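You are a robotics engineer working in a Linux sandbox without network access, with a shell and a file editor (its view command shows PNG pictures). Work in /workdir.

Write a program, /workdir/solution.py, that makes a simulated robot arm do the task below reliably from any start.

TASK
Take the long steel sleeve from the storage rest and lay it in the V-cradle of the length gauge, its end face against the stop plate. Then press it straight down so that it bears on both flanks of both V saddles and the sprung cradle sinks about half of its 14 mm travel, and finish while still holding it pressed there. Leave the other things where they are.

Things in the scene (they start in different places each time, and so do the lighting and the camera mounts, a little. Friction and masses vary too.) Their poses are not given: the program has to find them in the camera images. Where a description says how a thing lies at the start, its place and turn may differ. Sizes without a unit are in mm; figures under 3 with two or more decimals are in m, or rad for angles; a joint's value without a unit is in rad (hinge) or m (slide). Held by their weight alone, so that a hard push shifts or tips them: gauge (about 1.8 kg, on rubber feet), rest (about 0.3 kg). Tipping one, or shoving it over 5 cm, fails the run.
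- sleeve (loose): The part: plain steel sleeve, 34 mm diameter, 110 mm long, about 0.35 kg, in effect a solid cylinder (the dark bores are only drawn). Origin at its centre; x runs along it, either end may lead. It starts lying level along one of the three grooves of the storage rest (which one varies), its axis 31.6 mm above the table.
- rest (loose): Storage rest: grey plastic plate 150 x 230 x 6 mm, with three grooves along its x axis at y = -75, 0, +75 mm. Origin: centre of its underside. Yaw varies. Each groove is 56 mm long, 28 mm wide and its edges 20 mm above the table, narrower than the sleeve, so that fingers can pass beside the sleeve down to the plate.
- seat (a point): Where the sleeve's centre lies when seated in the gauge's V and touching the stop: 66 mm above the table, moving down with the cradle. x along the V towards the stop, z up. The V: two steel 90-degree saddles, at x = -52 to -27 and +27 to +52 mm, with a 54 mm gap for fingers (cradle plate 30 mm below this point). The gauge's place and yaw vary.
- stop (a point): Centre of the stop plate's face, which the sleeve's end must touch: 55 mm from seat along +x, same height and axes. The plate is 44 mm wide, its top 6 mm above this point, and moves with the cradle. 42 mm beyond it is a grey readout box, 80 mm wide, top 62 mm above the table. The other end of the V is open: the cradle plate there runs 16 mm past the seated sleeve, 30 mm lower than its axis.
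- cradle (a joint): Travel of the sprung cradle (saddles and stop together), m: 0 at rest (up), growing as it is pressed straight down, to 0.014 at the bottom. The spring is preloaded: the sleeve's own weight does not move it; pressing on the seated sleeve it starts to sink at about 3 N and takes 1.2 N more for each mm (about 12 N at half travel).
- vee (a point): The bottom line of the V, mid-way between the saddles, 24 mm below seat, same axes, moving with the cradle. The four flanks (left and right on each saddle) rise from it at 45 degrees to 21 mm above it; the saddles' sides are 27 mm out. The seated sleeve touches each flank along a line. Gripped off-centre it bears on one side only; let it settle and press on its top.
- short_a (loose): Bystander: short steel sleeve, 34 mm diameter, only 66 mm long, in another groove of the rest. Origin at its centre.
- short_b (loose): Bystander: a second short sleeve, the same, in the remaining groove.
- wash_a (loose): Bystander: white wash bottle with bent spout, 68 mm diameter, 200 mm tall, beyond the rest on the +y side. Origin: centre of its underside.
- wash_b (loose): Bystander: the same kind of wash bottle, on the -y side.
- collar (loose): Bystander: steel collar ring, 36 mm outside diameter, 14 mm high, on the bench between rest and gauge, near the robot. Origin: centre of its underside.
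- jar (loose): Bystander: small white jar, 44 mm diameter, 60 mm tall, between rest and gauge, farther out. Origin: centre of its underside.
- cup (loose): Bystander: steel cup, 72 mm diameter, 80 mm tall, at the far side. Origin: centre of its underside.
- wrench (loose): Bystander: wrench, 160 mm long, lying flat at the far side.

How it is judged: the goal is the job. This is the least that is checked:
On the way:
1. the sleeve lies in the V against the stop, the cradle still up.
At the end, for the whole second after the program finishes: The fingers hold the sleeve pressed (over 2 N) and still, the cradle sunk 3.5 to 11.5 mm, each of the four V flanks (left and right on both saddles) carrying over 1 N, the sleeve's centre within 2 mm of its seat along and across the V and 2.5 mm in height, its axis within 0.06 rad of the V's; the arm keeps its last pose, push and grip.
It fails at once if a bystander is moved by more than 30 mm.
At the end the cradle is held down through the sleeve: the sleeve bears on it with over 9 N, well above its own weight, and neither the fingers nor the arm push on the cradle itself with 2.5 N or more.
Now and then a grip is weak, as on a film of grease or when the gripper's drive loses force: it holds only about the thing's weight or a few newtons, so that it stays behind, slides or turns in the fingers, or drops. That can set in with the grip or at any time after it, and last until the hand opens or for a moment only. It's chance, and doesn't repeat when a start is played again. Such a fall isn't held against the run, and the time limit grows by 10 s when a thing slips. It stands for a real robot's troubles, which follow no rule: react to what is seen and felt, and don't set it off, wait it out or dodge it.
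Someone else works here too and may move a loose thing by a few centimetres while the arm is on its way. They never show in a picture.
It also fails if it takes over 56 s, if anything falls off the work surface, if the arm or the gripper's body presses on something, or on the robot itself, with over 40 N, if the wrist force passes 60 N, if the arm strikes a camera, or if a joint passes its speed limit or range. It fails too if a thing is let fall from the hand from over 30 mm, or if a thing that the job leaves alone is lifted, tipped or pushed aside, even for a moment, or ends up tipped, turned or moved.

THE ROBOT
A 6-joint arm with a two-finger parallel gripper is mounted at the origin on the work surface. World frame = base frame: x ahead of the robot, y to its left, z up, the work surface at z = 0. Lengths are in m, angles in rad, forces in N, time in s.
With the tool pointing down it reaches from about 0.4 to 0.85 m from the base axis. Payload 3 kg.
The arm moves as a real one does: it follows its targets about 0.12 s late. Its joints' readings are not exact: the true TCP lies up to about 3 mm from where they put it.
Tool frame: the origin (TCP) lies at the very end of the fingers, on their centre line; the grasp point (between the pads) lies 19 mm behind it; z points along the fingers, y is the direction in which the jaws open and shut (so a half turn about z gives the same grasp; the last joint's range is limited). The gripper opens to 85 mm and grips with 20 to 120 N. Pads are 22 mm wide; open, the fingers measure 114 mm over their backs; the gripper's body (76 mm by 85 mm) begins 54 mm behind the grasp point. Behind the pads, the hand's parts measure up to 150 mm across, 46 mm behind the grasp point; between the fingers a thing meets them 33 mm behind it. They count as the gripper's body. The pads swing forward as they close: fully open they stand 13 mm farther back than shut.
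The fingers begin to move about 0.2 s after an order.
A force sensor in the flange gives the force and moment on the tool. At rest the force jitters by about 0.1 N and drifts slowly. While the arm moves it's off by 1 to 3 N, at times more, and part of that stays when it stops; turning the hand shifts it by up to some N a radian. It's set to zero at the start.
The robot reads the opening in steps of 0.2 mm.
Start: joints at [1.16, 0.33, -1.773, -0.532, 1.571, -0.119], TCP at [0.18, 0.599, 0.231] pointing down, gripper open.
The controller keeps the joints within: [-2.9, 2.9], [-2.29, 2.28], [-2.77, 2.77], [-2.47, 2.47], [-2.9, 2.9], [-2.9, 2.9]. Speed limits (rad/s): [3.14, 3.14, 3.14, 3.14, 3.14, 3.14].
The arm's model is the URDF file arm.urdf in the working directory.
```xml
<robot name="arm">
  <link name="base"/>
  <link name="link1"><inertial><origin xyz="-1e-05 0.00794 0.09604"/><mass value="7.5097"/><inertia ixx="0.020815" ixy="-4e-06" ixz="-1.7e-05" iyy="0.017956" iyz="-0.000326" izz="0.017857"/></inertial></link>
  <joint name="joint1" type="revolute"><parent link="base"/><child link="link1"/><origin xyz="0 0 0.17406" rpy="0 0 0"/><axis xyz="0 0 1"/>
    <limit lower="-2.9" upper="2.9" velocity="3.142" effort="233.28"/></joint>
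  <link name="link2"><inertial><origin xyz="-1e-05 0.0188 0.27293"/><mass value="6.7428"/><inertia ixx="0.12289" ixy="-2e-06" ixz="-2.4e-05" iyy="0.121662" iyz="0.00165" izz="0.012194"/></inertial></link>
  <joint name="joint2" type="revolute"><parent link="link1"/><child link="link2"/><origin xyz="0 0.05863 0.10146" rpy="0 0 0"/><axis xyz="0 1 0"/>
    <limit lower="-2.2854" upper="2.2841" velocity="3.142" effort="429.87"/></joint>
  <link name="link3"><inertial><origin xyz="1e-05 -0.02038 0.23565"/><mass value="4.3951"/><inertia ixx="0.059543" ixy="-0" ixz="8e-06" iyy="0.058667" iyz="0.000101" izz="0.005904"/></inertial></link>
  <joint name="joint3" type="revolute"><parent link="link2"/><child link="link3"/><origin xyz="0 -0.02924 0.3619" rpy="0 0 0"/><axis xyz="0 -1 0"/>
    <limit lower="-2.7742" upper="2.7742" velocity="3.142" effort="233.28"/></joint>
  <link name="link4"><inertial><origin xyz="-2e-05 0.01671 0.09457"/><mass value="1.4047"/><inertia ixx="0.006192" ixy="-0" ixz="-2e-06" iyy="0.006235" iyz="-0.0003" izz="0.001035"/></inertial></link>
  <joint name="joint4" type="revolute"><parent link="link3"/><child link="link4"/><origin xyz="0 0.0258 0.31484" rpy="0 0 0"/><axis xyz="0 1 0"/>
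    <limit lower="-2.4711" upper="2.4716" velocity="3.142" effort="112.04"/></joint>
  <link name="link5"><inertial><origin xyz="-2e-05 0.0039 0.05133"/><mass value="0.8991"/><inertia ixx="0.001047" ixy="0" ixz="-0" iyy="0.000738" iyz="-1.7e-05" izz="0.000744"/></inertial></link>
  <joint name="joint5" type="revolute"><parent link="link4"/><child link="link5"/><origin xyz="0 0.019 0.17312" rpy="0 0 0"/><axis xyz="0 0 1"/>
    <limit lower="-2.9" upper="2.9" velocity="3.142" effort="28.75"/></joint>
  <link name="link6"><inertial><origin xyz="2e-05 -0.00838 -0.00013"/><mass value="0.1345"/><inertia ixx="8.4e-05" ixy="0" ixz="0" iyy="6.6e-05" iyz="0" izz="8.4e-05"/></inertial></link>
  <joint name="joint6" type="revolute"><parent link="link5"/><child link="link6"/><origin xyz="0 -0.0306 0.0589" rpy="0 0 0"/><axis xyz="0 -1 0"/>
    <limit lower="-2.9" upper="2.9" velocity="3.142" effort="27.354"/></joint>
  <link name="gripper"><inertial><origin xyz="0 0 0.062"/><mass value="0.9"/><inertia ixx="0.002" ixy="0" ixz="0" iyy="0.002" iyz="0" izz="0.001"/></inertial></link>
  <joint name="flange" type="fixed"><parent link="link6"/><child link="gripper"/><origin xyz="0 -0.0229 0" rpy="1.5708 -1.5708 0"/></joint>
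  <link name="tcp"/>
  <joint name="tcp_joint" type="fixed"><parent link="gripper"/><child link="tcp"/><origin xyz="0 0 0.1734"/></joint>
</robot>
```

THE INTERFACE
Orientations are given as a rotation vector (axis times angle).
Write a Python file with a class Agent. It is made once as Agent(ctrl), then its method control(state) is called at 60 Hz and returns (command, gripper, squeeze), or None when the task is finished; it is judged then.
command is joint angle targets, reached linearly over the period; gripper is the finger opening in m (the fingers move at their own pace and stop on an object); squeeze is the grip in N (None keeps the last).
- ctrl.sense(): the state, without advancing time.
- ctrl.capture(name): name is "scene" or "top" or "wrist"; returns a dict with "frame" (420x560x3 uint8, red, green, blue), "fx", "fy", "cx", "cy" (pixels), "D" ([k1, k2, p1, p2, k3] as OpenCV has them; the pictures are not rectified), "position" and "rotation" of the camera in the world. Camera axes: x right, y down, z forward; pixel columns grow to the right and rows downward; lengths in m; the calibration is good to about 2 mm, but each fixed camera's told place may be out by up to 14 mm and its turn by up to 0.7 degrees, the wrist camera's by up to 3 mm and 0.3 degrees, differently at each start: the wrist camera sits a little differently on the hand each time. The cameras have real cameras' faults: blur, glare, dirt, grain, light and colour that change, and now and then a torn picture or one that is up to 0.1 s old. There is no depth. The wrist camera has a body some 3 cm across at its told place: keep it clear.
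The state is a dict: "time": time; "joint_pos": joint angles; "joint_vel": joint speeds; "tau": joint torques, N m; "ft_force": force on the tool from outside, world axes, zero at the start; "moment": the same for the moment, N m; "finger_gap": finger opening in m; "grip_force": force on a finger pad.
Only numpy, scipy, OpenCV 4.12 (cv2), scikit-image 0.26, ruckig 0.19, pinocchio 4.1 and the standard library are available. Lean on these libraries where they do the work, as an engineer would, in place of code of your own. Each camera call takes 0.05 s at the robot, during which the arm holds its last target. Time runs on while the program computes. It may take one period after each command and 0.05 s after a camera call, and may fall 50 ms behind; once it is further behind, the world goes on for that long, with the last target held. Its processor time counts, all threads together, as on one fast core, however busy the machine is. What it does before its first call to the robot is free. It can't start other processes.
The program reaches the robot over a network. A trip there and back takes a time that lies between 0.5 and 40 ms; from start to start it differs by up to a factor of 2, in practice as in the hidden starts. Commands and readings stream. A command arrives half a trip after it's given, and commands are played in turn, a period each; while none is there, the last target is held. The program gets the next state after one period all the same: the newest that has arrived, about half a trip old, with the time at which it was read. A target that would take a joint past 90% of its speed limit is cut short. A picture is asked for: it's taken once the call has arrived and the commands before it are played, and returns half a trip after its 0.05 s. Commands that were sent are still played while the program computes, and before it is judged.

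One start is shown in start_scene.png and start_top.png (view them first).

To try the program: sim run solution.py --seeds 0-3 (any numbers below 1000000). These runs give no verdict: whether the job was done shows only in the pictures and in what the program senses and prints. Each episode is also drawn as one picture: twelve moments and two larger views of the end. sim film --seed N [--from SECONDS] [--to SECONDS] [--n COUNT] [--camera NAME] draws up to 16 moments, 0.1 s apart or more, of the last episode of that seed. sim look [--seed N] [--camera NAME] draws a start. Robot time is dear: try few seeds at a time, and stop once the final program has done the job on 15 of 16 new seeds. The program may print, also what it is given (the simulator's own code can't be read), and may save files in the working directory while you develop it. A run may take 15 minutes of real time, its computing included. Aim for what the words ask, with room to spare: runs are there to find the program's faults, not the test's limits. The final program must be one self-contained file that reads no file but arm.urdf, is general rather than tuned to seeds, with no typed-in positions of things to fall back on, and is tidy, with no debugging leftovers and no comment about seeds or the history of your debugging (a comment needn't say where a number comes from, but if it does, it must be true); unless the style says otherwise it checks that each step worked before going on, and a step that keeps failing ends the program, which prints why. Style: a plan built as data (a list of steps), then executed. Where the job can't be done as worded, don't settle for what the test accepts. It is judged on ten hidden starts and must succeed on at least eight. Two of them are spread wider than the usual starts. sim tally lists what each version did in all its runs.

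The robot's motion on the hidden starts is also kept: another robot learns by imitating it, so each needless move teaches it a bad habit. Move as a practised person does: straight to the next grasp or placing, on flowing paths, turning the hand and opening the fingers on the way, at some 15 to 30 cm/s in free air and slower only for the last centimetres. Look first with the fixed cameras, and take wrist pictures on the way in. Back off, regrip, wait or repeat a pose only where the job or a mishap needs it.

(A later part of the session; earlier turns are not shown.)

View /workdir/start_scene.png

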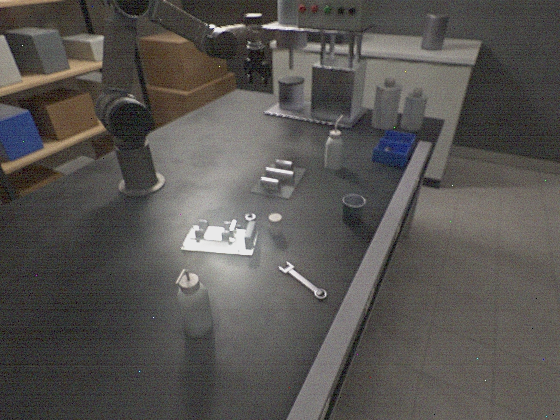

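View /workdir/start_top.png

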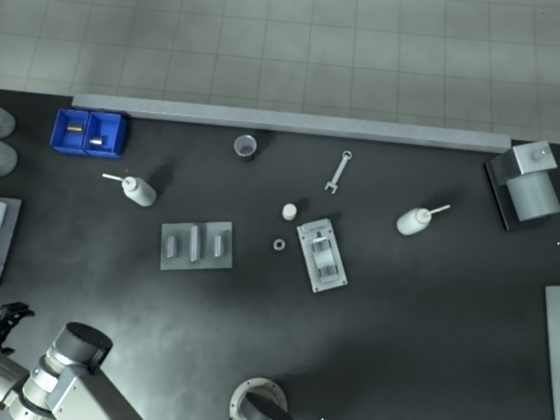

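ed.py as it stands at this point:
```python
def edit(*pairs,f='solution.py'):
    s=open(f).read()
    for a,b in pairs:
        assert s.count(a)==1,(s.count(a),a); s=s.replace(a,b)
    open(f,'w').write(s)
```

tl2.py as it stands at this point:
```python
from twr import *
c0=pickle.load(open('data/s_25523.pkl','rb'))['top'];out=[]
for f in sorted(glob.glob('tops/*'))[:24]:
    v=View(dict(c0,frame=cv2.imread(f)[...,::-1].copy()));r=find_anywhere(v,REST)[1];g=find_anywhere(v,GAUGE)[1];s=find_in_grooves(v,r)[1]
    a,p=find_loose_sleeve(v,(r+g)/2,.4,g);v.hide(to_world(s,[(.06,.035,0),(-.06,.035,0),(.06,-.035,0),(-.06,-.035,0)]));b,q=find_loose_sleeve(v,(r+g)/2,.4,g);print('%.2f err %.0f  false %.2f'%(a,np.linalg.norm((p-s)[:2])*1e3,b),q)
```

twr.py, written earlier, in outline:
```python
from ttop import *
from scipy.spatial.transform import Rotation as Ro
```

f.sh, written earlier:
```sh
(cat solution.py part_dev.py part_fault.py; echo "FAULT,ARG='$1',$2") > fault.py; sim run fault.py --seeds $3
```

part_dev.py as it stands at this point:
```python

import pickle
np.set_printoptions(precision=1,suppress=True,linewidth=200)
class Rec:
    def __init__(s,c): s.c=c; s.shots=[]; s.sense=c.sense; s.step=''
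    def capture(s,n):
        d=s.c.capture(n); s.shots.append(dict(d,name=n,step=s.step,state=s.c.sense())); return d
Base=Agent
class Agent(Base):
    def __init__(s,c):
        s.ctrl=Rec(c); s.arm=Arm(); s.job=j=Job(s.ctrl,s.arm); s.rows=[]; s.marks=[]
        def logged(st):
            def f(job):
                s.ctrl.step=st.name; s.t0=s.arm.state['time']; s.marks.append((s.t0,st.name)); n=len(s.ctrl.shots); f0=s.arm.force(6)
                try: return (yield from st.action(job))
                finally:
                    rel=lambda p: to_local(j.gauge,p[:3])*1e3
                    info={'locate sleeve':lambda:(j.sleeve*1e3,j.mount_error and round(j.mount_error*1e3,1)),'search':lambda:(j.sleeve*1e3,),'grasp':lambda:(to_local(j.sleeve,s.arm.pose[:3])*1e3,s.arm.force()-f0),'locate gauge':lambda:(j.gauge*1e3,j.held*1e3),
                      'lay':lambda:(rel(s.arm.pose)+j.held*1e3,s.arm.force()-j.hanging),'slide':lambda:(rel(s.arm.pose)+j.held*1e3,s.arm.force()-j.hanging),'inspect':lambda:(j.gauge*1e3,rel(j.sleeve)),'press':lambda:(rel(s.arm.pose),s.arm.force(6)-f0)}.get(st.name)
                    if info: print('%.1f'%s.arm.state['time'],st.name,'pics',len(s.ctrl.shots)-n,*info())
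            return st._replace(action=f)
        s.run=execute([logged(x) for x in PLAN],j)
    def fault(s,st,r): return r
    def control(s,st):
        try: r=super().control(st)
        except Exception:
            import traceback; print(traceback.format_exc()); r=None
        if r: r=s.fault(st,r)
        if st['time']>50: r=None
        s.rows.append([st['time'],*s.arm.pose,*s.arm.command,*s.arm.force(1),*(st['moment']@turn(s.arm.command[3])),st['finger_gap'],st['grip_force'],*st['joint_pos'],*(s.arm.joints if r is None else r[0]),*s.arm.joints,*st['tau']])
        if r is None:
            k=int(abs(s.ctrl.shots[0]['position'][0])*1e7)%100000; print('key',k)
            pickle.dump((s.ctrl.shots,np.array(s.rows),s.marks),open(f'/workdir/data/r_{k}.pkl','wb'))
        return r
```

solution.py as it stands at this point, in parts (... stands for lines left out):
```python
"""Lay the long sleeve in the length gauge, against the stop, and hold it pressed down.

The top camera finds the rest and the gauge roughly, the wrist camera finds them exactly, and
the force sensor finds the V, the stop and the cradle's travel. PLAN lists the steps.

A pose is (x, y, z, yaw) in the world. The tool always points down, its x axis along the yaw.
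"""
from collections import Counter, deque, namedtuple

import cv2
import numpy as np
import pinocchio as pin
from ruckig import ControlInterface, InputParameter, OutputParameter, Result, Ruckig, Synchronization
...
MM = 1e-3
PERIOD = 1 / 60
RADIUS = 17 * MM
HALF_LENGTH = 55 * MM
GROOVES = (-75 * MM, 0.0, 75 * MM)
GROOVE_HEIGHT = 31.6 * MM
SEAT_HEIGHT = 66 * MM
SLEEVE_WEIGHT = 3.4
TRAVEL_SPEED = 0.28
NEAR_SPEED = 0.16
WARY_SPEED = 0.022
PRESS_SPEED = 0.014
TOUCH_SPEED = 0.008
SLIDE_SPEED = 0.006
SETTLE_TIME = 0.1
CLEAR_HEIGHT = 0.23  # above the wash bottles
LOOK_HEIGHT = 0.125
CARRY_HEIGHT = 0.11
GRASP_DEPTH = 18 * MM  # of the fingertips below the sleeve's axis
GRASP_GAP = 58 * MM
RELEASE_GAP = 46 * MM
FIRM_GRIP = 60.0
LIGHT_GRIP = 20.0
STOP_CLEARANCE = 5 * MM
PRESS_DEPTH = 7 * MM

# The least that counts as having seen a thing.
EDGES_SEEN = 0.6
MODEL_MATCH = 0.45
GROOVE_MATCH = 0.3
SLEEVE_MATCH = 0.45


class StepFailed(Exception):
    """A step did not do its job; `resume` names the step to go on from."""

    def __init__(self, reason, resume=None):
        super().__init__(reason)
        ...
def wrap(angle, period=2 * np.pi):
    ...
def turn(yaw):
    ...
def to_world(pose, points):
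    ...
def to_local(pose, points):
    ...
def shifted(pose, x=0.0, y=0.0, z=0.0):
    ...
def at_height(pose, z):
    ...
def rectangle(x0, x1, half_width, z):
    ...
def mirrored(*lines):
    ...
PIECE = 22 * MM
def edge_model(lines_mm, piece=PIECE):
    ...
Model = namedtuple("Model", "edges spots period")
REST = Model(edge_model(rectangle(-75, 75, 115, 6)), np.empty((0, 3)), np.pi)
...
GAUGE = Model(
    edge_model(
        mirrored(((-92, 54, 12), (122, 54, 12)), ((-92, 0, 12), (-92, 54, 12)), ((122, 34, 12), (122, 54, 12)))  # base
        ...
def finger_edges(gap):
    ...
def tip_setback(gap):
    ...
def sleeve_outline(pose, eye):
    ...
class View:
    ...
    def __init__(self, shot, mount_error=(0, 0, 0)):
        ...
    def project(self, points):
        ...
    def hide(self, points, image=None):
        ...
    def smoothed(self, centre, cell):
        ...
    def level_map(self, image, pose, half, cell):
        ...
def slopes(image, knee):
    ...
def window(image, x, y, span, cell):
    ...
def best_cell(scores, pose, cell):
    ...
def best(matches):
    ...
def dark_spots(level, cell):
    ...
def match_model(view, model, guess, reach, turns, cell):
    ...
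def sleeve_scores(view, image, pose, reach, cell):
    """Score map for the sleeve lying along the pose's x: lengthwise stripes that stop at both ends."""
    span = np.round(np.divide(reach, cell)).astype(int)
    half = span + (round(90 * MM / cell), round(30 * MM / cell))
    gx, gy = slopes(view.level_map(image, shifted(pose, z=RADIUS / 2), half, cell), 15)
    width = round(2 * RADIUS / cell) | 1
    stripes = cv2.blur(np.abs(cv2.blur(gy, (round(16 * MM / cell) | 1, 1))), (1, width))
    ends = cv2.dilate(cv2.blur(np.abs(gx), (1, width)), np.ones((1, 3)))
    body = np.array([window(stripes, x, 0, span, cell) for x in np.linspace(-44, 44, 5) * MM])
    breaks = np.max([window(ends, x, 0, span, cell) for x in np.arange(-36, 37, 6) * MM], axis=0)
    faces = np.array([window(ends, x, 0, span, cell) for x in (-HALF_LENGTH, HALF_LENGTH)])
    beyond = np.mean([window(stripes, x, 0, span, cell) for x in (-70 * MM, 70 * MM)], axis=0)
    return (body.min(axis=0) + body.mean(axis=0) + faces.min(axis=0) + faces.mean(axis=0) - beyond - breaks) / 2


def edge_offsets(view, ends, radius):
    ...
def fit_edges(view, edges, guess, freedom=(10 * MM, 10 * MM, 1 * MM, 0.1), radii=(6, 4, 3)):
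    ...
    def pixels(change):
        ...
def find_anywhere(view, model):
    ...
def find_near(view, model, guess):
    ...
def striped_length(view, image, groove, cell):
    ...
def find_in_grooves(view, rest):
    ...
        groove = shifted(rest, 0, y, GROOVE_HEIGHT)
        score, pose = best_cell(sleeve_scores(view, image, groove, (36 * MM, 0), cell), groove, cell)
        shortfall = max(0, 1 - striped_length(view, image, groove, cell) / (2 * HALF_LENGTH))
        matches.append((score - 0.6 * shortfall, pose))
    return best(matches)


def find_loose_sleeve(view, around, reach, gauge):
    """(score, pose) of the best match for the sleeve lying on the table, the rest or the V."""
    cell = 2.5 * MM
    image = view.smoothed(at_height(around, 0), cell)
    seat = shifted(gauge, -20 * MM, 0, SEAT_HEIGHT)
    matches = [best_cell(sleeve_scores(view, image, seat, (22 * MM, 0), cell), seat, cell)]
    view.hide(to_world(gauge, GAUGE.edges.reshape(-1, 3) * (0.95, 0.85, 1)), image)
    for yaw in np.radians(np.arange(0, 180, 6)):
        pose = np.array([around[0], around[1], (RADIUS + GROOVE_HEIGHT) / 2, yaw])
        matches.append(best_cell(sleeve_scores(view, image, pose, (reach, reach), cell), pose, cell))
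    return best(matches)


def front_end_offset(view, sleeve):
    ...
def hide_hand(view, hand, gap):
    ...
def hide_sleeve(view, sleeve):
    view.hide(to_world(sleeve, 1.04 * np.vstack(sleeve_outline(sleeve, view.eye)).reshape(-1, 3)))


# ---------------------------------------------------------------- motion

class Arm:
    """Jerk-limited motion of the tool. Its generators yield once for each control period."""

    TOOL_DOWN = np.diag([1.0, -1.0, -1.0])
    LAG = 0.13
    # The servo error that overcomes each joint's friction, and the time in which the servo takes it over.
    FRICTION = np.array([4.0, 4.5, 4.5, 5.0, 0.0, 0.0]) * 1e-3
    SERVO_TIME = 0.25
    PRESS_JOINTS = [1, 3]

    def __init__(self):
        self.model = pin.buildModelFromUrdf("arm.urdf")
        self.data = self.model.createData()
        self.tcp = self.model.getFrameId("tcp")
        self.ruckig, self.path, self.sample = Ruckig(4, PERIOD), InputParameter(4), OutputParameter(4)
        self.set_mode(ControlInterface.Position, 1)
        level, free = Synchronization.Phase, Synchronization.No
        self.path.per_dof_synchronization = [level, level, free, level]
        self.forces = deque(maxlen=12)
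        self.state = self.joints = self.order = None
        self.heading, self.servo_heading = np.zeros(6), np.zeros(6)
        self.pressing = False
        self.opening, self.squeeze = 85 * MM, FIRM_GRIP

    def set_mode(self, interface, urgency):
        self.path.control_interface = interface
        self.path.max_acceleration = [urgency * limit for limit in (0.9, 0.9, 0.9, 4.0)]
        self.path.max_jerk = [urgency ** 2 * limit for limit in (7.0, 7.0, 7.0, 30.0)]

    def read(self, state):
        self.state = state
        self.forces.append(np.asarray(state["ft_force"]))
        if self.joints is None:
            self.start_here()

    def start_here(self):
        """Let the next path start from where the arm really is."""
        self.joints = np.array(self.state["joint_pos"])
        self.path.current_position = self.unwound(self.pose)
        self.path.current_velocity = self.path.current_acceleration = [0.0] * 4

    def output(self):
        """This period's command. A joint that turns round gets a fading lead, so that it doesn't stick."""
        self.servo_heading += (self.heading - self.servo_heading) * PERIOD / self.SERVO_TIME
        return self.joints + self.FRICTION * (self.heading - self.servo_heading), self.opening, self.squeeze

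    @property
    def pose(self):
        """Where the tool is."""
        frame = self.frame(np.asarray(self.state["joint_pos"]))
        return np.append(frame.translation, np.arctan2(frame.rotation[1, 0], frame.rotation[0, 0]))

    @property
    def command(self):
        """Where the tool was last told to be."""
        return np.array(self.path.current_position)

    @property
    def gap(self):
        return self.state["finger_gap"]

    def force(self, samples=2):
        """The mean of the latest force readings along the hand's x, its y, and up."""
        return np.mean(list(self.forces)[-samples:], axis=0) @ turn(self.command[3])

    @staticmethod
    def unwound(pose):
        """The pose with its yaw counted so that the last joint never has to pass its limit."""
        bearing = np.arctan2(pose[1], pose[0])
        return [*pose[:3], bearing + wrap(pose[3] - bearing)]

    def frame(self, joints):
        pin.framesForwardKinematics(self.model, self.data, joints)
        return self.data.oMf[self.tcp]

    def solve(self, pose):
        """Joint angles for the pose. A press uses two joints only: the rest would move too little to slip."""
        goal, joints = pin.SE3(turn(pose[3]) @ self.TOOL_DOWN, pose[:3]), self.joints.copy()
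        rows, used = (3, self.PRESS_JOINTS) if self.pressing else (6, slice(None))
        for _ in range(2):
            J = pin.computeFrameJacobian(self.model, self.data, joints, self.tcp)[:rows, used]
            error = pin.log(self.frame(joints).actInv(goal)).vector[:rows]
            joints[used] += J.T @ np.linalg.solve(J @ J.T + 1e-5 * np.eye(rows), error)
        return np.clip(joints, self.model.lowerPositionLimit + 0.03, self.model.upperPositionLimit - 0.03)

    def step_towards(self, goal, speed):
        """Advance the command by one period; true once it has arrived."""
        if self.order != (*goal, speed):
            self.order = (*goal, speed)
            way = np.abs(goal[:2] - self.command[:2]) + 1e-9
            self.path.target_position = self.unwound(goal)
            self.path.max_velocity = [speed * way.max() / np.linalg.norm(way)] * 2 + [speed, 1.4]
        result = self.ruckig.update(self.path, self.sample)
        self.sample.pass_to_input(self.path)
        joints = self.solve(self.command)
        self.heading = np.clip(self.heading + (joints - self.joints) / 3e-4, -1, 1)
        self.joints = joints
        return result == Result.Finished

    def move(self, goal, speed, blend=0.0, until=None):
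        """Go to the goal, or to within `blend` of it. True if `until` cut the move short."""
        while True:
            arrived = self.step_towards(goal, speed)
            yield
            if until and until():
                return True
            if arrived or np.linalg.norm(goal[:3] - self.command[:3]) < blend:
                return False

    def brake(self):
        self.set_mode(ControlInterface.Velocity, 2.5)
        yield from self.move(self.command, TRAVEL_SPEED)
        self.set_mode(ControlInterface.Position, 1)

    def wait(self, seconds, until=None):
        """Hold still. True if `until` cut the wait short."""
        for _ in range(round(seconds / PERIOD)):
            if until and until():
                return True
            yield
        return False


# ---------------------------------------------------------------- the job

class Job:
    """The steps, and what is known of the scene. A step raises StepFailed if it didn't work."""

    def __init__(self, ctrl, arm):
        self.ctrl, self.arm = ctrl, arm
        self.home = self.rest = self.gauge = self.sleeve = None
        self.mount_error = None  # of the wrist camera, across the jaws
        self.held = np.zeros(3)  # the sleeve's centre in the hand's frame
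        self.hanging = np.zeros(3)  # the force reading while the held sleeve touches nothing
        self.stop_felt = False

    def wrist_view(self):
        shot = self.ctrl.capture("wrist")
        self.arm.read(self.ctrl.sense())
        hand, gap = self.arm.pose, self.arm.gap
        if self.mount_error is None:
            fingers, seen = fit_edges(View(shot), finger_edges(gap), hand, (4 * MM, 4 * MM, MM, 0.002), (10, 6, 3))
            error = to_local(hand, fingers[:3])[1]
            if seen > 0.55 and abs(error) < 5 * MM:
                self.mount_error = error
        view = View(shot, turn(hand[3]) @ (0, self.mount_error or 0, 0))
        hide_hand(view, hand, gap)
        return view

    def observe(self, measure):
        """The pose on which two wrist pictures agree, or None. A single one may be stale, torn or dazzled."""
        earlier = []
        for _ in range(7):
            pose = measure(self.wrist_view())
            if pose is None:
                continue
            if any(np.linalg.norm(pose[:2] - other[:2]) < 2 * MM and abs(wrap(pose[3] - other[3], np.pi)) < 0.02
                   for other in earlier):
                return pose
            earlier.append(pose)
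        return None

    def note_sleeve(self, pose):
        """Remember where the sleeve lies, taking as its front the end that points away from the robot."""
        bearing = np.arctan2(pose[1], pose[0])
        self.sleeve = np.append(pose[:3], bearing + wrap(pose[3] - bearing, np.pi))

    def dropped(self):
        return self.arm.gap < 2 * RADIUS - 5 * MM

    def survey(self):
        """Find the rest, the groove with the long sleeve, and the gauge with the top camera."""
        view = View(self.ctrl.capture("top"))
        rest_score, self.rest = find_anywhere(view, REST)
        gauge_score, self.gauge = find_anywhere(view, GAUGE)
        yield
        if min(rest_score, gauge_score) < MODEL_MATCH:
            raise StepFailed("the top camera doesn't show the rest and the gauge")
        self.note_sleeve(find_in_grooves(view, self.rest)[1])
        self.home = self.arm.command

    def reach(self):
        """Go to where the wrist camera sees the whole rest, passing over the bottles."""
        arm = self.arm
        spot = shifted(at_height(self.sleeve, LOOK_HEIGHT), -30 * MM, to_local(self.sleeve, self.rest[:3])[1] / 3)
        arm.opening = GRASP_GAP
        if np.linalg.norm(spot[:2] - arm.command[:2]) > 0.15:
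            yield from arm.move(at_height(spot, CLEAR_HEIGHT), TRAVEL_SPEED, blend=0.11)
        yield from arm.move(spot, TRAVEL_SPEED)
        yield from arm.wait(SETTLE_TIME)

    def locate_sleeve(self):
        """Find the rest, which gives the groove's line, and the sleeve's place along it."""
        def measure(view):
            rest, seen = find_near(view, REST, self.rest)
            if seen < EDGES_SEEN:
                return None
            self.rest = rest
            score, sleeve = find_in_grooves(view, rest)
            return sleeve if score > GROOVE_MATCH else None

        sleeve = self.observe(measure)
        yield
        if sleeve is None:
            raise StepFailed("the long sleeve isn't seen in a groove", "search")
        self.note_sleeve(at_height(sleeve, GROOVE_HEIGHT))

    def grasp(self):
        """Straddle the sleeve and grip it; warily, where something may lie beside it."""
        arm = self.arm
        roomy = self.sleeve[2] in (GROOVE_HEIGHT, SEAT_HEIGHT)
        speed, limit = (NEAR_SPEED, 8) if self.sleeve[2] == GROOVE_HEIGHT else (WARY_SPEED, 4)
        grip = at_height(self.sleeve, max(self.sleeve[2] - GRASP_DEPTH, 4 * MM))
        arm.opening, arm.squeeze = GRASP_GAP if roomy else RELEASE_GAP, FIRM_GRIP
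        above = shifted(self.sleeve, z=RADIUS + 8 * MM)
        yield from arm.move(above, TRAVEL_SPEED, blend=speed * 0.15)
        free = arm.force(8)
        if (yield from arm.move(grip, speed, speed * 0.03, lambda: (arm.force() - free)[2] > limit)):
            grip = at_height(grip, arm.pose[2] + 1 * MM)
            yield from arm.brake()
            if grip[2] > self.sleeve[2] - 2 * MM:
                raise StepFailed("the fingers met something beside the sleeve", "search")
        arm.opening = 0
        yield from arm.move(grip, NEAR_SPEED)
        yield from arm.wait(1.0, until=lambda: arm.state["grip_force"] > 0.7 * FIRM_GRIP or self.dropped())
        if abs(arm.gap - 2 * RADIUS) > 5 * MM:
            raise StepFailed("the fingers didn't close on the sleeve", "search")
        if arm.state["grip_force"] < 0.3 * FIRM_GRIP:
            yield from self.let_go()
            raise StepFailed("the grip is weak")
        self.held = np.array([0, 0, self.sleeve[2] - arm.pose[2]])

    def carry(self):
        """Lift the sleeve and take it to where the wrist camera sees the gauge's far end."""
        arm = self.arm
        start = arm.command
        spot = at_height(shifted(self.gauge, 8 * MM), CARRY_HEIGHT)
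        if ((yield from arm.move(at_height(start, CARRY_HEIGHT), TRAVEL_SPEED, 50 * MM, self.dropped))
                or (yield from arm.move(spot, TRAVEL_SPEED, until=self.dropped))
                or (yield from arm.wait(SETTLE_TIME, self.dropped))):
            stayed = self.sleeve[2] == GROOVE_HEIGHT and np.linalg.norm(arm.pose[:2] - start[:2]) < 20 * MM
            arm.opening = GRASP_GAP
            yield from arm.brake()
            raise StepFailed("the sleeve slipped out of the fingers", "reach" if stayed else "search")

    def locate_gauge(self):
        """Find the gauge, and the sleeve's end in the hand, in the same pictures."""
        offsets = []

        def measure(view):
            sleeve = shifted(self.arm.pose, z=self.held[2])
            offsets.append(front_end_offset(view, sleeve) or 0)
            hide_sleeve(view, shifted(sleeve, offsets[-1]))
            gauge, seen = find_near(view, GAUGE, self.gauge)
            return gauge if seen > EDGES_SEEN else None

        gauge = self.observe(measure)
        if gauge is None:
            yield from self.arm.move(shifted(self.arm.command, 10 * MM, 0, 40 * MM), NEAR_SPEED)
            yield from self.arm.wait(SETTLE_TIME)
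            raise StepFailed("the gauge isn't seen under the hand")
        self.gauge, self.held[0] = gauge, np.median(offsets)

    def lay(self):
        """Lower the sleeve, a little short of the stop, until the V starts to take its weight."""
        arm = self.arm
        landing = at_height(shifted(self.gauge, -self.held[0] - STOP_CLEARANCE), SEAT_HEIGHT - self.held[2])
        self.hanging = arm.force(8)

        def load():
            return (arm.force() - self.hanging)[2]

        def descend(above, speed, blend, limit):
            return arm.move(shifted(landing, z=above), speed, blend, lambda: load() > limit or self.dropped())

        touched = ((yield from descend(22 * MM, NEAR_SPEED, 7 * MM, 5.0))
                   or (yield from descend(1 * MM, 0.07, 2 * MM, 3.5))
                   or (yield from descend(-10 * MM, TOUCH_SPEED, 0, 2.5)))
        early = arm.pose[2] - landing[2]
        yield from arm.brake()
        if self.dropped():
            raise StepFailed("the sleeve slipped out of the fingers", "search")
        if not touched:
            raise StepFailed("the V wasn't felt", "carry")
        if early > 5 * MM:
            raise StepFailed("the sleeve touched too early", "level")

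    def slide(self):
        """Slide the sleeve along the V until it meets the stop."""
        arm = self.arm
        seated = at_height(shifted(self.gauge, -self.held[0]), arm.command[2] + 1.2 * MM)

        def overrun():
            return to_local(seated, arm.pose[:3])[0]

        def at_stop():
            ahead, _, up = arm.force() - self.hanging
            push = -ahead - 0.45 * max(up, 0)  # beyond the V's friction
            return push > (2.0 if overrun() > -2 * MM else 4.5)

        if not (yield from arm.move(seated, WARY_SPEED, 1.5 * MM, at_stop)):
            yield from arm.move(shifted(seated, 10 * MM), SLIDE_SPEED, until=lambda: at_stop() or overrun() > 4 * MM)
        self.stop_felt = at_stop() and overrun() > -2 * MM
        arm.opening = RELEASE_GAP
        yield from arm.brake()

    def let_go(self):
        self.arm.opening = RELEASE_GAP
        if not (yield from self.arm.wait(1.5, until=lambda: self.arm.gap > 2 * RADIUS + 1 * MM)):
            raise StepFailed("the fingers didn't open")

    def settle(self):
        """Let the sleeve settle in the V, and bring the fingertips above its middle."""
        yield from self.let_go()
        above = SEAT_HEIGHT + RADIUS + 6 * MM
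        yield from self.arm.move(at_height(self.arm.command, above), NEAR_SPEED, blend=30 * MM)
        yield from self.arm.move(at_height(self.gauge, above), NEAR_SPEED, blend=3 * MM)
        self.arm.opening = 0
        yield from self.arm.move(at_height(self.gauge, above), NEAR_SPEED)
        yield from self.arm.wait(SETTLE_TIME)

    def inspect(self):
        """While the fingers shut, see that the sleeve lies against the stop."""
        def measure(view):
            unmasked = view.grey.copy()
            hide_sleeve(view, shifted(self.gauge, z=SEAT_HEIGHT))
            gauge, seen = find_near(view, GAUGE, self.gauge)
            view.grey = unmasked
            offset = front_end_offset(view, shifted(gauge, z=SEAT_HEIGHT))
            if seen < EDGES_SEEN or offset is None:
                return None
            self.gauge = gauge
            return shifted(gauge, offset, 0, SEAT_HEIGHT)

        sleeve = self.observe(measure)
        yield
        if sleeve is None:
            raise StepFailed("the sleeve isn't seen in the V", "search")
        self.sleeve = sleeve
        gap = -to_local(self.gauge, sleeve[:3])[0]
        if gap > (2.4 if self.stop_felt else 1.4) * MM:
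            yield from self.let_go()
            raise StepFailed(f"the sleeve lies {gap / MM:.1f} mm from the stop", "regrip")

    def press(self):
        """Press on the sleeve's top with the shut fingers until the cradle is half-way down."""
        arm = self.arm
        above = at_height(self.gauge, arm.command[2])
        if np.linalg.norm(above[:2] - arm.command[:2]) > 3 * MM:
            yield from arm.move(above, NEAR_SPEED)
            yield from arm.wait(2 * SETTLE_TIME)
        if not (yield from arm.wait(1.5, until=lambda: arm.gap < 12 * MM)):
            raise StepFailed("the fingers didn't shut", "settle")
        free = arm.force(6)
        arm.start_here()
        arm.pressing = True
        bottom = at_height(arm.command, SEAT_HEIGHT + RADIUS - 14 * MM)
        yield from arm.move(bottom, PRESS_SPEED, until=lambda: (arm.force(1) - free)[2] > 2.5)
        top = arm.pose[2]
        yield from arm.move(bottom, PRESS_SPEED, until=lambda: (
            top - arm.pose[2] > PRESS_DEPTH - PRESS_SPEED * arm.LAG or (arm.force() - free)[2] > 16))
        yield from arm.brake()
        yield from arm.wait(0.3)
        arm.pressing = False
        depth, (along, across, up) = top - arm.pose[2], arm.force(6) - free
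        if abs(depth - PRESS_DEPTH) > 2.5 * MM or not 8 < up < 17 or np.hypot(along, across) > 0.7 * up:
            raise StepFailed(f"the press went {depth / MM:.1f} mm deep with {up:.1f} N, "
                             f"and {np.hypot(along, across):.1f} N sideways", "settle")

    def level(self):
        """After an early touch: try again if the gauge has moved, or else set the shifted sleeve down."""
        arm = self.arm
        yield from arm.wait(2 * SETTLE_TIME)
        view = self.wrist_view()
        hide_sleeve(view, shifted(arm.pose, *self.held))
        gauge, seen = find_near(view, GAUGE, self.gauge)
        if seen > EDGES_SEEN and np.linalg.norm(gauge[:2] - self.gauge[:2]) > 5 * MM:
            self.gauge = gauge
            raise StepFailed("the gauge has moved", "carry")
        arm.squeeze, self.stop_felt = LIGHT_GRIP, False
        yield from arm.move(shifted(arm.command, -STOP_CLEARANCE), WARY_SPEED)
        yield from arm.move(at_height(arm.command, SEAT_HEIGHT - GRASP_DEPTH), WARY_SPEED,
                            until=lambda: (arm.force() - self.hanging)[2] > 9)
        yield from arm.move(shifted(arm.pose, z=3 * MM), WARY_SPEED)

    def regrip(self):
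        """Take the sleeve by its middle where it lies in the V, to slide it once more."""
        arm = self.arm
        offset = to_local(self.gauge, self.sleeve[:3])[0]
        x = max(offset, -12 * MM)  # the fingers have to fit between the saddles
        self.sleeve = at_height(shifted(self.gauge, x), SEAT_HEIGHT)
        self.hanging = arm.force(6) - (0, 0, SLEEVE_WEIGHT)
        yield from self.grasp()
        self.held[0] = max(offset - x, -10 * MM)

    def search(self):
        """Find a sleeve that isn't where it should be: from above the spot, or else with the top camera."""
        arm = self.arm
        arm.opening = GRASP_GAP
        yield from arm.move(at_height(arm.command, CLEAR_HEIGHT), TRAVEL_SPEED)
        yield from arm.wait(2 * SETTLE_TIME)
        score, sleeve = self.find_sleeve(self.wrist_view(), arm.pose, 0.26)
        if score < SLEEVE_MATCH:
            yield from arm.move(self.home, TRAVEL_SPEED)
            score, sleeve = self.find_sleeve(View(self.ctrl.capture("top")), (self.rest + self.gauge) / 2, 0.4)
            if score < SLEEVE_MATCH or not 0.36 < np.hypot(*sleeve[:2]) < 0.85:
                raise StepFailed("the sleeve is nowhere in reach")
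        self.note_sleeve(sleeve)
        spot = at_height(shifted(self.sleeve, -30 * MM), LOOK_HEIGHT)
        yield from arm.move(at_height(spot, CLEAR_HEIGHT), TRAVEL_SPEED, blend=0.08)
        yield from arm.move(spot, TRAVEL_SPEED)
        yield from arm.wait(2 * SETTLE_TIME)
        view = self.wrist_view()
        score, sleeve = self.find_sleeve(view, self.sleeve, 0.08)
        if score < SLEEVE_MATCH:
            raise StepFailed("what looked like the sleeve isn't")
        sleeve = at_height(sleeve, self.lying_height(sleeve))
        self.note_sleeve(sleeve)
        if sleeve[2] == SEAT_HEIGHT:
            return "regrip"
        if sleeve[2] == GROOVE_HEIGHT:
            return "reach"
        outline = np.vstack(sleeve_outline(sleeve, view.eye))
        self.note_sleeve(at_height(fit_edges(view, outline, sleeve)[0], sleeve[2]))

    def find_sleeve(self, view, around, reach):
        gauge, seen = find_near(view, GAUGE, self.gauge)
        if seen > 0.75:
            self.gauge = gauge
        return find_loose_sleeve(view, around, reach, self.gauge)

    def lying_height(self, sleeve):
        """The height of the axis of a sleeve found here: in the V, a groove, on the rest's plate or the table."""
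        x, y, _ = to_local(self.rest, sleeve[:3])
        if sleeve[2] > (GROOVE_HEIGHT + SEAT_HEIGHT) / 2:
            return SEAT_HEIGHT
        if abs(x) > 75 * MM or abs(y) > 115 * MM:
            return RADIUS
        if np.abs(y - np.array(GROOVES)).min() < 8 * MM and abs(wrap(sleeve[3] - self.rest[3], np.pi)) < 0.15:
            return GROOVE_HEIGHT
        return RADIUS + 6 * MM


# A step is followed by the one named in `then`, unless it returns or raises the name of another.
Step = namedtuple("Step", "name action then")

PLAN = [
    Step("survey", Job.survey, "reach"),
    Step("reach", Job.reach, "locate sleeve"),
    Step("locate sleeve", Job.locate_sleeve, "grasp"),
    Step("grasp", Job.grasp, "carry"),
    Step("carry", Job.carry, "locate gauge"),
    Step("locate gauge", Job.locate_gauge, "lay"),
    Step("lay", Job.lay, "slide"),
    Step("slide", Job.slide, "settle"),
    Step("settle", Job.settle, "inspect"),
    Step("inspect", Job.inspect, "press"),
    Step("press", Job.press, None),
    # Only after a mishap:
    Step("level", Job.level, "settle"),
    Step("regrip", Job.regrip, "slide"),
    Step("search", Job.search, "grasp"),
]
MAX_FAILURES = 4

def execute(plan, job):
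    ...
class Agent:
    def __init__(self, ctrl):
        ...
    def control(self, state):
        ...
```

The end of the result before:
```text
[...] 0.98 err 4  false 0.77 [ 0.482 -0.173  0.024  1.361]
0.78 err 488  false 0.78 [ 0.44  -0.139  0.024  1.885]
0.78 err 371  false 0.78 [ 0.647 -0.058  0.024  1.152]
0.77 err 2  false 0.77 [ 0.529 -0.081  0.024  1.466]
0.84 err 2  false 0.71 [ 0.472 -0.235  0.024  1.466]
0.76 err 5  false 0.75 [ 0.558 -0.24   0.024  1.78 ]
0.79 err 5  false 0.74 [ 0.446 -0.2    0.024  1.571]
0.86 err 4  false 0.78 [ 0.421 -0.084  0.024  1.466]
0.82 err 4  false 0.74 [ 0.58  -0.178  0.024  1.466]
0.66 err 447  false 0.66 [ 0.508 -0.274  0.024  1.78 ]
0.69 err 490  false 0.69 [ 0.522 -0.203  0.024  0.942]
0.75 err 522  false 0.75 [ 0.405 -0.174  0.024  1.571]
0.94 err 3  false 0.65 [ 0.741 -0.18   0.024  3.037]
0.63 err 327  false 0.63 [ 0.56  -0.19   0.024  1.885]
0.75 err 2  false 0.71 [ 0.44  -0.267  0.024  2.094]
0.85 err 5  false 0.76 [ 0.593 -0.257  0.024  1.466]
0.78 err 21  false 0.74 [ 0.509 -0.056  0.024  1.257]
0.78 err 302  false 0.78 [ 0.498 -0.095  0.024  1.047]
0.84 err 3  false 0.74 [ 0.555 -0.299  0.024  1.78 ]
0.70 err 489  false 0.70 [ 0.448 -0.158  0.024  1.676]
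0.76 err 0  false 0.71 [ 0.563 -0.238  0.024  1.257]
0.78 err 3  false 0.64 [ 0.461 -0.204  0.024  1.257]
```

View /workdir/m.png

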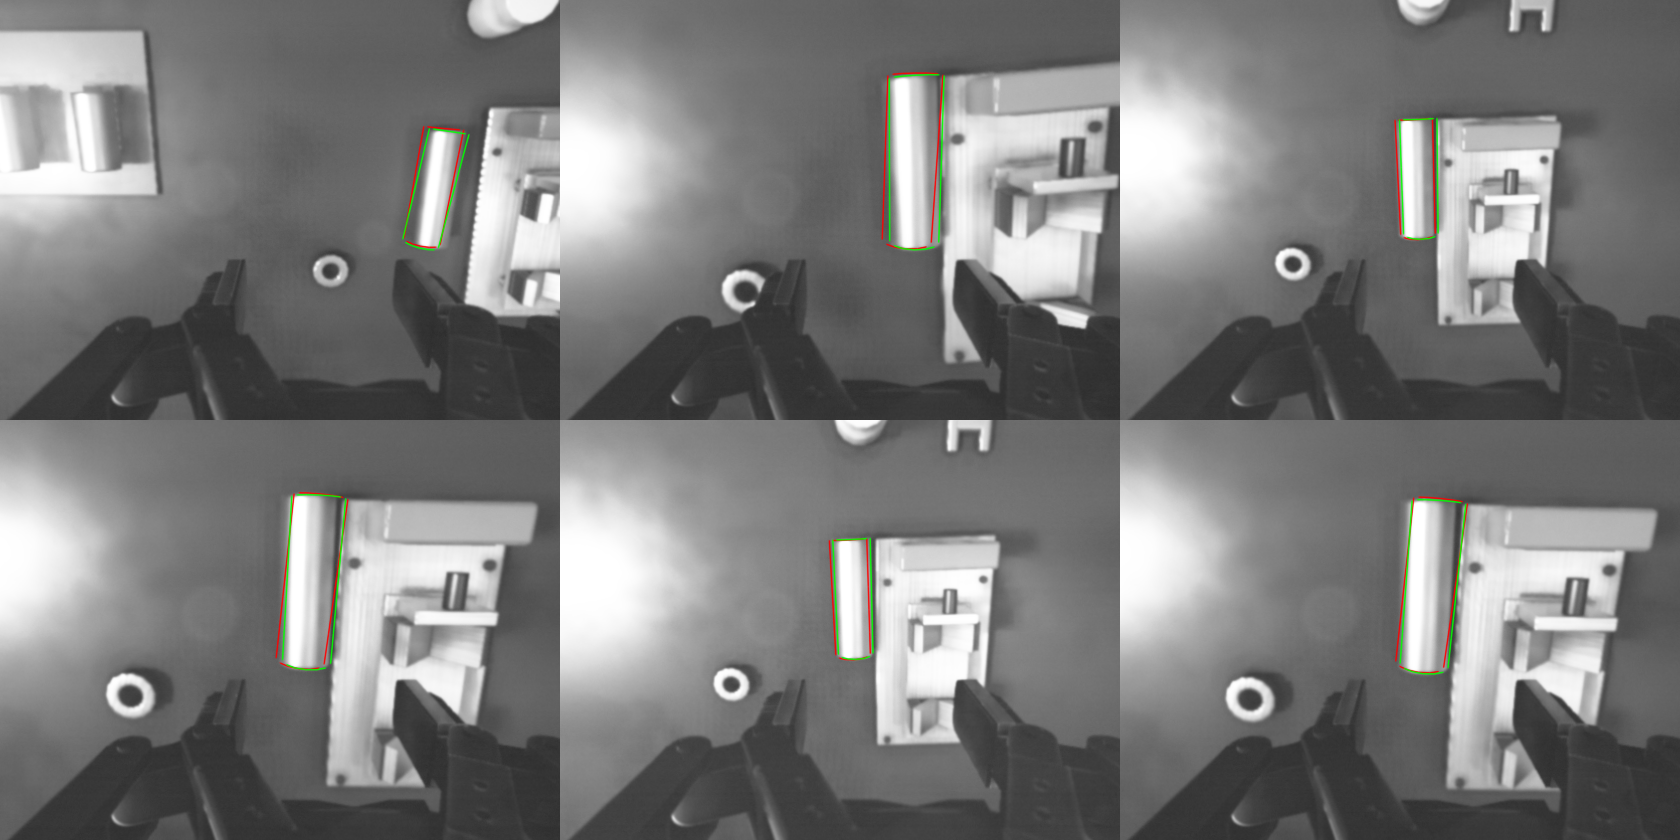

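```bash
cd /workdir; python - <<'E'
from ed import edit
s=open('solution.py').read()
def between(a,b): return s[s.index(a):s.index(b)]
edit(
('''    beyond = np.mean([window(stripes''','''    faces = np.minimum(faces, 1.5 * body.min(axis=0))
    beyond = np.mean([window(stripes'''),
("Ruckig(4, PERIOD), InputParameter(4), OutputParameter(4)","Ruckig(5, PERIOD), InputParameter(5), OutputParameter(5)"),
("[level, level, free, level]","[level, level, free, level, free]"),
("        self.pressing = False\n        self.opening","        self.lean = 0.0  # of the hand about its x axis, taken up during the next move\n        self.pressing = False\n        self.opening"),
("self.path.current_position = self.unwound(self.pose)","self.path.current_position = [*self.unwound(self.pose), self.lean]"),("[0.0] * 4","[0.0] * 5"),
("return np.array(self.path.current_position)","return np.array(self.path.current_position[:4])"),
("def solve(self, pose):","def solve(self, pose, lean):"),
("        goal, joints = pin.SE3(turn(pose[3]) @ self.TOOL_DOWN, pose[:3]), self.joints.copy()","        goal, joints = pin.SE3(pin.rpy.rpyToMatrix(np.pi + lean, 0, pose[3]), pose[:3]), self.joints.copy()"),
("    TOOL_DOWN = np.diag([1.0, -1.0, -1.0])\n",""),
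("""        if self.order != (*goal, speed):
            self.order = (*goal, speed)""","""        if self.order != (*goal, self.lean, speed):
            self.order = (*goal, self.lean, speed)"""),
("target_position = self.unwound(goal)","target_position = [*self.unwound(goal), self.lean]"),("[speed, 1.4]","[speed, 1.4, 0.6]"),
("self.solve(self.command)","self.solve(self.command, self.path.current_position[4])"),
(between("    def grasp","        arm.opening = 0\n        yield from arm.move(grip"),'''    def grasp(self):
        """Take the sleeve from its groove, by the middle."""
        arm = self.arm
        arm.opening = GRASP_GAP
        yield from arm.move(shifted(self.sleeve, z=RADIUS + 8 * MM), TRAVEL_SPEED, blend=22 * MM)
        yield from self.close_on(shifted(self.sleeve, z=-GRASP_DEPTH), NEAR_SPEED, limit=8)

    def close_on(self, grip, speed, limit):
        """Lower the open fingers past the sleeve, unless they meet a force above the limit, and grip it."""
        arm = self.arm
        arm.squeeze = FIRM_GRIP
        free = arm.force(8)
        if (yield from arm.move(grip, speed, speed * 0.03, lambda: (arm.force() - free)[2] > limit)):
            grip = at_height(grip, arm.pose[2] + 1 * MM)
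            yield from arm.brake()
            if grip[2] > self.sleeve[2] - 2 * MM:
                raise StepFailed("the fingers met something beside the sleeve", "search")
'''),
('''            yield from self.let_go()
            raise StepFailed("the grip is weak")
''','''            yield from self.let_go()
            arm.opening = 0
            if not (yield from arm.wait(1.0, until=lambda: arm.state["grip_force"] > 0.3 * FIRM_GRIP)):
                raise StepFailed("the grip is weak", "search")
'''),
(between("        if ((yield from arm.move(at_height(start","            stayed ="),'''        lost = yield from arm.move(at_height(start, CARRY_HEIGHT), TRAVEL_SPEED, 50 * MM, self.dropped)
        arm.lean = 0.0
        if (lost or (yield from arm.move(spot, TRAVEL_SPEED, until=self.dropped))
                or (yield from arm.wait(SETTLE_TIME, self.dropped))):
'''),
('''        yield from self.grasp()
''','''        yield from arm.move(at_height(self.sleeve, SEAT_HEIGHT + RADIUS + 6 * MM), NEAR_SPEED, blend=2 * MM)
        yield from self.close_on(shifted(self.sleeve, z=-GRASP_DEPTH), 2 * WARY_SPEED, limit=4)
'''),
(between("    def search","    def lying_height"),'''    def search(self):
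        """Look for a sleeve that isn't where it should be: from above the spot, or else with the top camera."""
        arm = self.arm
        yield from self.let_go()
        yield from arm.move(at_height(arm.command, CLEAR_HEIGHT), TRAVEL_SPEED, blend=0.14)
        arm.opening, arm.lean = GRASP_GAP, 0.0
        yield from arm.move(at_height(arm.command, CLEAR_HEIGHT), TRAVEL_SPEED)
        yield from arm.wait(2 * SETTLE_TIME)
        sleeve = self.find_sleeve(self.wrist_view(), arm.pose, 0.26)
        if sleeve is None:
            yield from arm.move(self.home, TRAVEL_SPEED)
            sleeve = self.find_sleeve(View(self.ctrl.capture("top")), (self.rest + self.gauge) / 2, 0.4)
        if sleeve is None or not 0.36 < np.hypot(*sleeve[:2]) < 0.85:
            raise StepFailed("the sleeve is nowhere in reach")
        self.note_sleeve(sleeve)
        return "reach" if sleeve[2] == GROOVE_HEIGHT else None

    def close_in(self):
        """See from nearby where the stray sleeve has come to rest."""
        arm = self.arm
        spot = at_height(shifted(self.sleeve, -20 * MM), LOOK_HEIGHT + 20 * MM)
        yield from arm.move(at_height(spot, CLEAR_HEIGHT), TRAVEL_SPEED, blend=0.08)
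        yield from arm.move(spot, TRAVEL_SPEED)
        yield from arm.wait(SETTLE_TIME)
        sleeve = self.observe(lambda view: self.find_sleeve(view, self.sleeve, 0.12))
        if sleeve is None:
            raise StepFailed("the sleeve isn't lying still where it was seen", "search")
        self.note_sleeve(sleeve)
        return {SEAT_HEIGHT: "regrip", GROOVE_HEIGHT: "grasp"}.get(sleeve[2])

    def pick_up(self):
        """Feel down to a stray sleeve, leaning the hand away from the gauge if it lies beside it."""
        arm = self.arm
        x, y, _ = to_local(self.gauge, self.sleeve[:3])
        arm.opening, depth = RELEASE_GAP + 6 * MM, 12 * MM
        if abs(y) < 0.1 and -0.1 < x < 0.16:
            gauge_side = np.sign(to_local(self.sleeve, shifted(self.gauge, x)[:3])[1])
            arm.lean, depth = np.radians(18) * gauge_side, 8 * MM
        grip = shifted(self.sleeve, 0, depth * np.sin(arm.lean), -depth)
        yield from arm.move(at_height(grip, 85 * MM), NEAR_SPEED)
        yield from arm.wait(3 * SETTLE_TIME)
        yield from self.close_on(grip, WARY_SPEED, limit=3.5)

    def find_sleeve(self, view, around, reach):
        """The pose of the sleeve in a groove, in the V, or astray within `reach` of `around`; or None."""
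        rest, seen = find_near(view, REST, self.rest)
        if seen > 0.75:
            score, sleeve = find_in_grooves(view, rest)
            if score > SLEEVE_MATCH:
                self.rest = rest
                return at_height(sleeve, GROOVE_HEIGHT)
        gauge, seen = find_near(view, GAUGE, self.gauge)
        if seen > 0.75:
            self.gauge = gauge
        score, sleeve = find_in_vee(view, self.gauge)
        if score > SLEEVE_MATCH:
            return at_height(sleeve, SEAT_HEIGHT)
        score, sleeve = find_astray(view, around, reach, self.gauge)
        if score < STRAY_MATCH:
            return None
        on_plate = np.all(np.abs(to_local(self.rest, sleeve[:3])[:2]) < (75 * MM, 115 * MM))
        sleeve = at_height(sleeve, RADIUS + 6 * MM * on_plate)
        return at_height(fit_edges(view, np.vstack(sleeve_outline(sleeve, view.eye)), sleeve)[0], sleeve[2])

'''),
(between("    def lying_height","# A step is followed"),"\n"),
('''    Step("search", Job.search, "grasp"),
''','''    Step("search", Job.search, "close in"),
    Step("close in", Job.close_in, "pick up"),
    Step("pick up", Job.pick_up, "carry"),
'''),
(between("def find_loose_sleeve","    view.hide(to_world(gauge, GAUGE"),'''def find_in_vee(view, gauge):
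    """(score, pose) of the best match for the sleeve lying in the gauge's V."""
    cell, middle = 1.5 * MM, shifted(gauge, -12 * MM, 0, SEAT_HEIGHT)
    return best_cell(sleeve_scores(view, view.smoothed(middle, cell), middle, (15 * MM, 0), cell), middle, cell)


def find_astray(view, around, reach, gauge):
    """(score, pose) of the best match for the sleeve lying on the table or the rest's plate."""
    cell, matches = 2.5 * MM, []
    image = view.smoothed(at_height(around, 0), cell)
'''),
("SLEEVE_MATCH = 0.45\n","SLEEVE_MATCH = 0.35\nSTRAY_MATCH = 0.65\n"),
("The tool always points down,","The tool points down,"))
E
sed -i 's/find_loose_sleeve/find_astray/g' tl.py tl2.py; sed -i "s/'search':lambda/'pick up':lambda:(to_local(j.sleeve,s.arm.pose[:3])*1e3,s.arm.lean),'close in':lambda:(j.sleeve*1e3,),'search':lambda/" part_dev.py; python tl2.py | awk '{printf "%s/%s/%s  ",$1,$3,$5}'; echo
cat > tv.py <<'E'
from twr import *
for f in sorted(glob.glob('data/r_*')):
    S=pickle.load(open(f,'rb'))[0];v=View(S[0]);r=find_anywhere(v,REST)[1];g=find_anywhere(v,GAUGE)[1];o=['top groove %.2f emptyV %.2f'%(find_in_grooves(v,r)[0],find_in_vee(v,g)[0])]
    seen=set()
    for c in S[1:]:
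        if c['step'] in seen and c['step']!='search' or c['name']=='top':continue
        seen.add(c['step']);v=View(c);h=hand(c);hide_hand(v,h,c['state']['finger_gap'])
        if c['step']=='locate sleeve':o.append('groove %.2f'%find_in_grooves(v,find_near(v,REST,r)[0])[0])
        if c['step']=='inspect':o.append('fullV %.2f stray %.2f'%(find_in_vee(v,find_near(v,GAUGE,g)[0])[0],find_astray(v,h,.2,find_near(v,GAUGE,g)[0])[0]))
        if c['step']=='search':o.append('eV %.2f'%find_in_vee(v,find_near(v,GAUGE,g)[0])[0])
    print(f,*o)
E
python tv.py; sh f.sh drop .35 9;  sh f.sh drop .97 13
```

```text
0.81/2/0.68  0.88/6/0.68  0.98/4/0.60  0.67/1/0.67  0.75/3/0.64  0.77/2/0.56  0.84/2/0.59  0.76/5/0.68  0.79/5/0.61  0.86/4/0.69  0.82/4/0.61  0.57/4/0.53  0.62/446/0.62  0.66/507/0.66  0.94/3/0.65  0.58/404/0.58  0.75/3/0.63  0.85/5/0.64  0.75/13/0.61  0.72/4/0.68  0.84/3/0.68  0.66/4/0.66  0.76/0/0.59  0.78/3/0.45  
data/r_20789.pkl top groove 0.82 emptyV -0.22 groove 0.58 fullV 0.11 stray 0.27
data/r_21368.pkl top groove 0.30 emptyV -0.10 groove 0.81 eV -0.06 eV -0.04 eV -0.07 eV -0.03 eV -0.07 eV -0.04 eV -0.06 eV -0.02
data/r_25523.pkl top groove 0.49 emptyV -0.09 groove 0.69 fullV 0.38 stray 0.18
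data/r_2886.pkl top groove 0.53 emptyV -0.20 groove 0.67 fullV 0.24 stray 0.23
data/r_30937.pkl top groove 0.64 emptyV -0.13 groove 0.78 fullV 0.39 stray 0.22
data/r_52489.pkl top groove 0.58 emptyV -0.27 groove 0.69 fullV 0.48 stray 0.20
data/r_66595.pkl top groove 0.68 emptyV -0.16 groove 0.80 fullV 0.39 stray 0.22
data/r_73373.pkl top groove 0.74 emptyV -0.12 groove 0.75 fullV 0.19 stray 0.20
data/r_84823.pkl top groove 0.58 emptyV -0.18 groove 0.77 fullV 0.22 stray 0.20
data/r_93051.pkl top groove 0.34 emptyV -0.08 groove 0.73 fullV 0.22 stray 0.28
data/r_9948.pkl top groove 0.70 emptyV -0.07 groove 0.83 fullV 0.50 stray 0.23
data/r_99525.pkl top groove 0.70 emptyV -0.24 groove 0.45 fullV 0.52 stray 0.28
seed 9: ran (24.42 s, 0.62 s of it while the program computed)
  peaks (forces smoothed over 0.04 s; joint_speed as a share of its limit): {'wrist_N': 11.88, 'joint_speed': 0.34}; upsets: ['gauge was moved 22 mm at 8.3 s']
  printed:
    2.4 locate sleeve pics 2 [444.4 383.3  31.6 291.8] -1.3
    3.6 grasp pics 0 [ -0.4  -0.8 -18.2] [-0.7 -1.1  2.2]
    'carry' failed: the sleeve slipped out of the fingers.
    7.0 search pics 1 [525.7 -94.4  17.  305.4]
    8.8 close in pics 3 [ 527.8 -104.7   17.   300.8]
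    15.6 pick up pics 0 [ 0.1 -2.7 -7.7] -0.3141592653589793
    18.8 locate gauge pics 2 [ 483.7 -193.7    1.9  303.5] [1.3 0.  7.7]
    20.0 lay pics 0 [-4.7 -0.2 66.2] [-2.3  1.2  7.6]
    20.8 slide pics 0 [ 1.4 -0.1 66.1] [-7.9 -3.3  7.5]
    21.8 inspect pics 2 [ 484.9 -193.2    2.3  300.3] [ 0.  0. 66.]
    23.1 press pics 0 [-0.7  0.4 74.7] [-3.6  1.7 12.2]
    Done: the sleeve lies against the stop and is held pressed.
    key 21368
seed 9 drawn, picture: /workdir/pics/film_25_9.png
1 run
seed 13: ran (1.6 s, 0.22 s of it while the program computed)
  peaks (forces smoothed over 0.04 s; joint_speed as a share of its limit): {'wrist_N': 0.03, 'joint_speed': 0.0}
  printed:
    Traceback (most recent call last):
      File "/workdir/fault.py", line 947, in control
        try: r=super().control(st)
               ~~~~~~~~~~~~~~~^^^^
      File "/workdir/fault.py", line 919, in control
        next(self.run)
        ~~~~^^^^^^^^^^
      File "/workdir/fault.py", line 900, in execute
        name = (yield from step.action(job)) or step.then
                ^^^^^^^^^^^^^^^^^^^^^^^^^^^
      File "/workdir/fault.py", line 937, in f
        try: return (yield from st.action(job))
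                     ^^^^^^^^^^^^^^^^^^^^^^^^^
      File "/workdir/fault.py", line 589, in reach
        yield from arm.move(at_height(spot, CLEAR_HEIGHT), TRAVEL_SPEED, blend=0.11)
      File "/workdir/fault.py", line 504, in move
        arrived = self.step_towards(goal, speed)
      File "/workdir/fault.py", line 494, in step_towards
        result = self.ruckig.update(self.path, self.sample)
    ruckig.RuckigError: 
    [ruckig] zero limits conflict in step 1, dof: 4 input: 
    inp.current_position = [0.1797166289127697, 0.5983539781925263, 0.2307293753925506, 1.278981267026829, 0]
    inp.current_velocity = [0, 0, 0, 0, 0]
    inp.current_acceleration = [0, 0, 0, 0, 0]
    inp.target_position = [0.4071835464697032, 0.2866978347932392, 0.23, -0.3403392041388944, 0]
    inp.target_velocity = [0, 0, 0, 0, 0]
    inp.target_acceleration = [0, 0, 0, 0, 0]
    inp.max_velocity = [0.2261668944818142, 0.2261668944818142, 0.28, 1.4, 0.6]
    inp.max_acceleration = [0.9, 0.9, 0.9, 4]
    inp.max_jerk = [7, 7, 7, 30]
    inp.max_position = [inf, inf, inf, inf, inf]
    inp.min_position = [-inf, -inf, -inf, -inf, -inf]
    
    
    key 8771
seed 13 drawn, picture: /workdir/pics/film_26_13.png
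1 run
```

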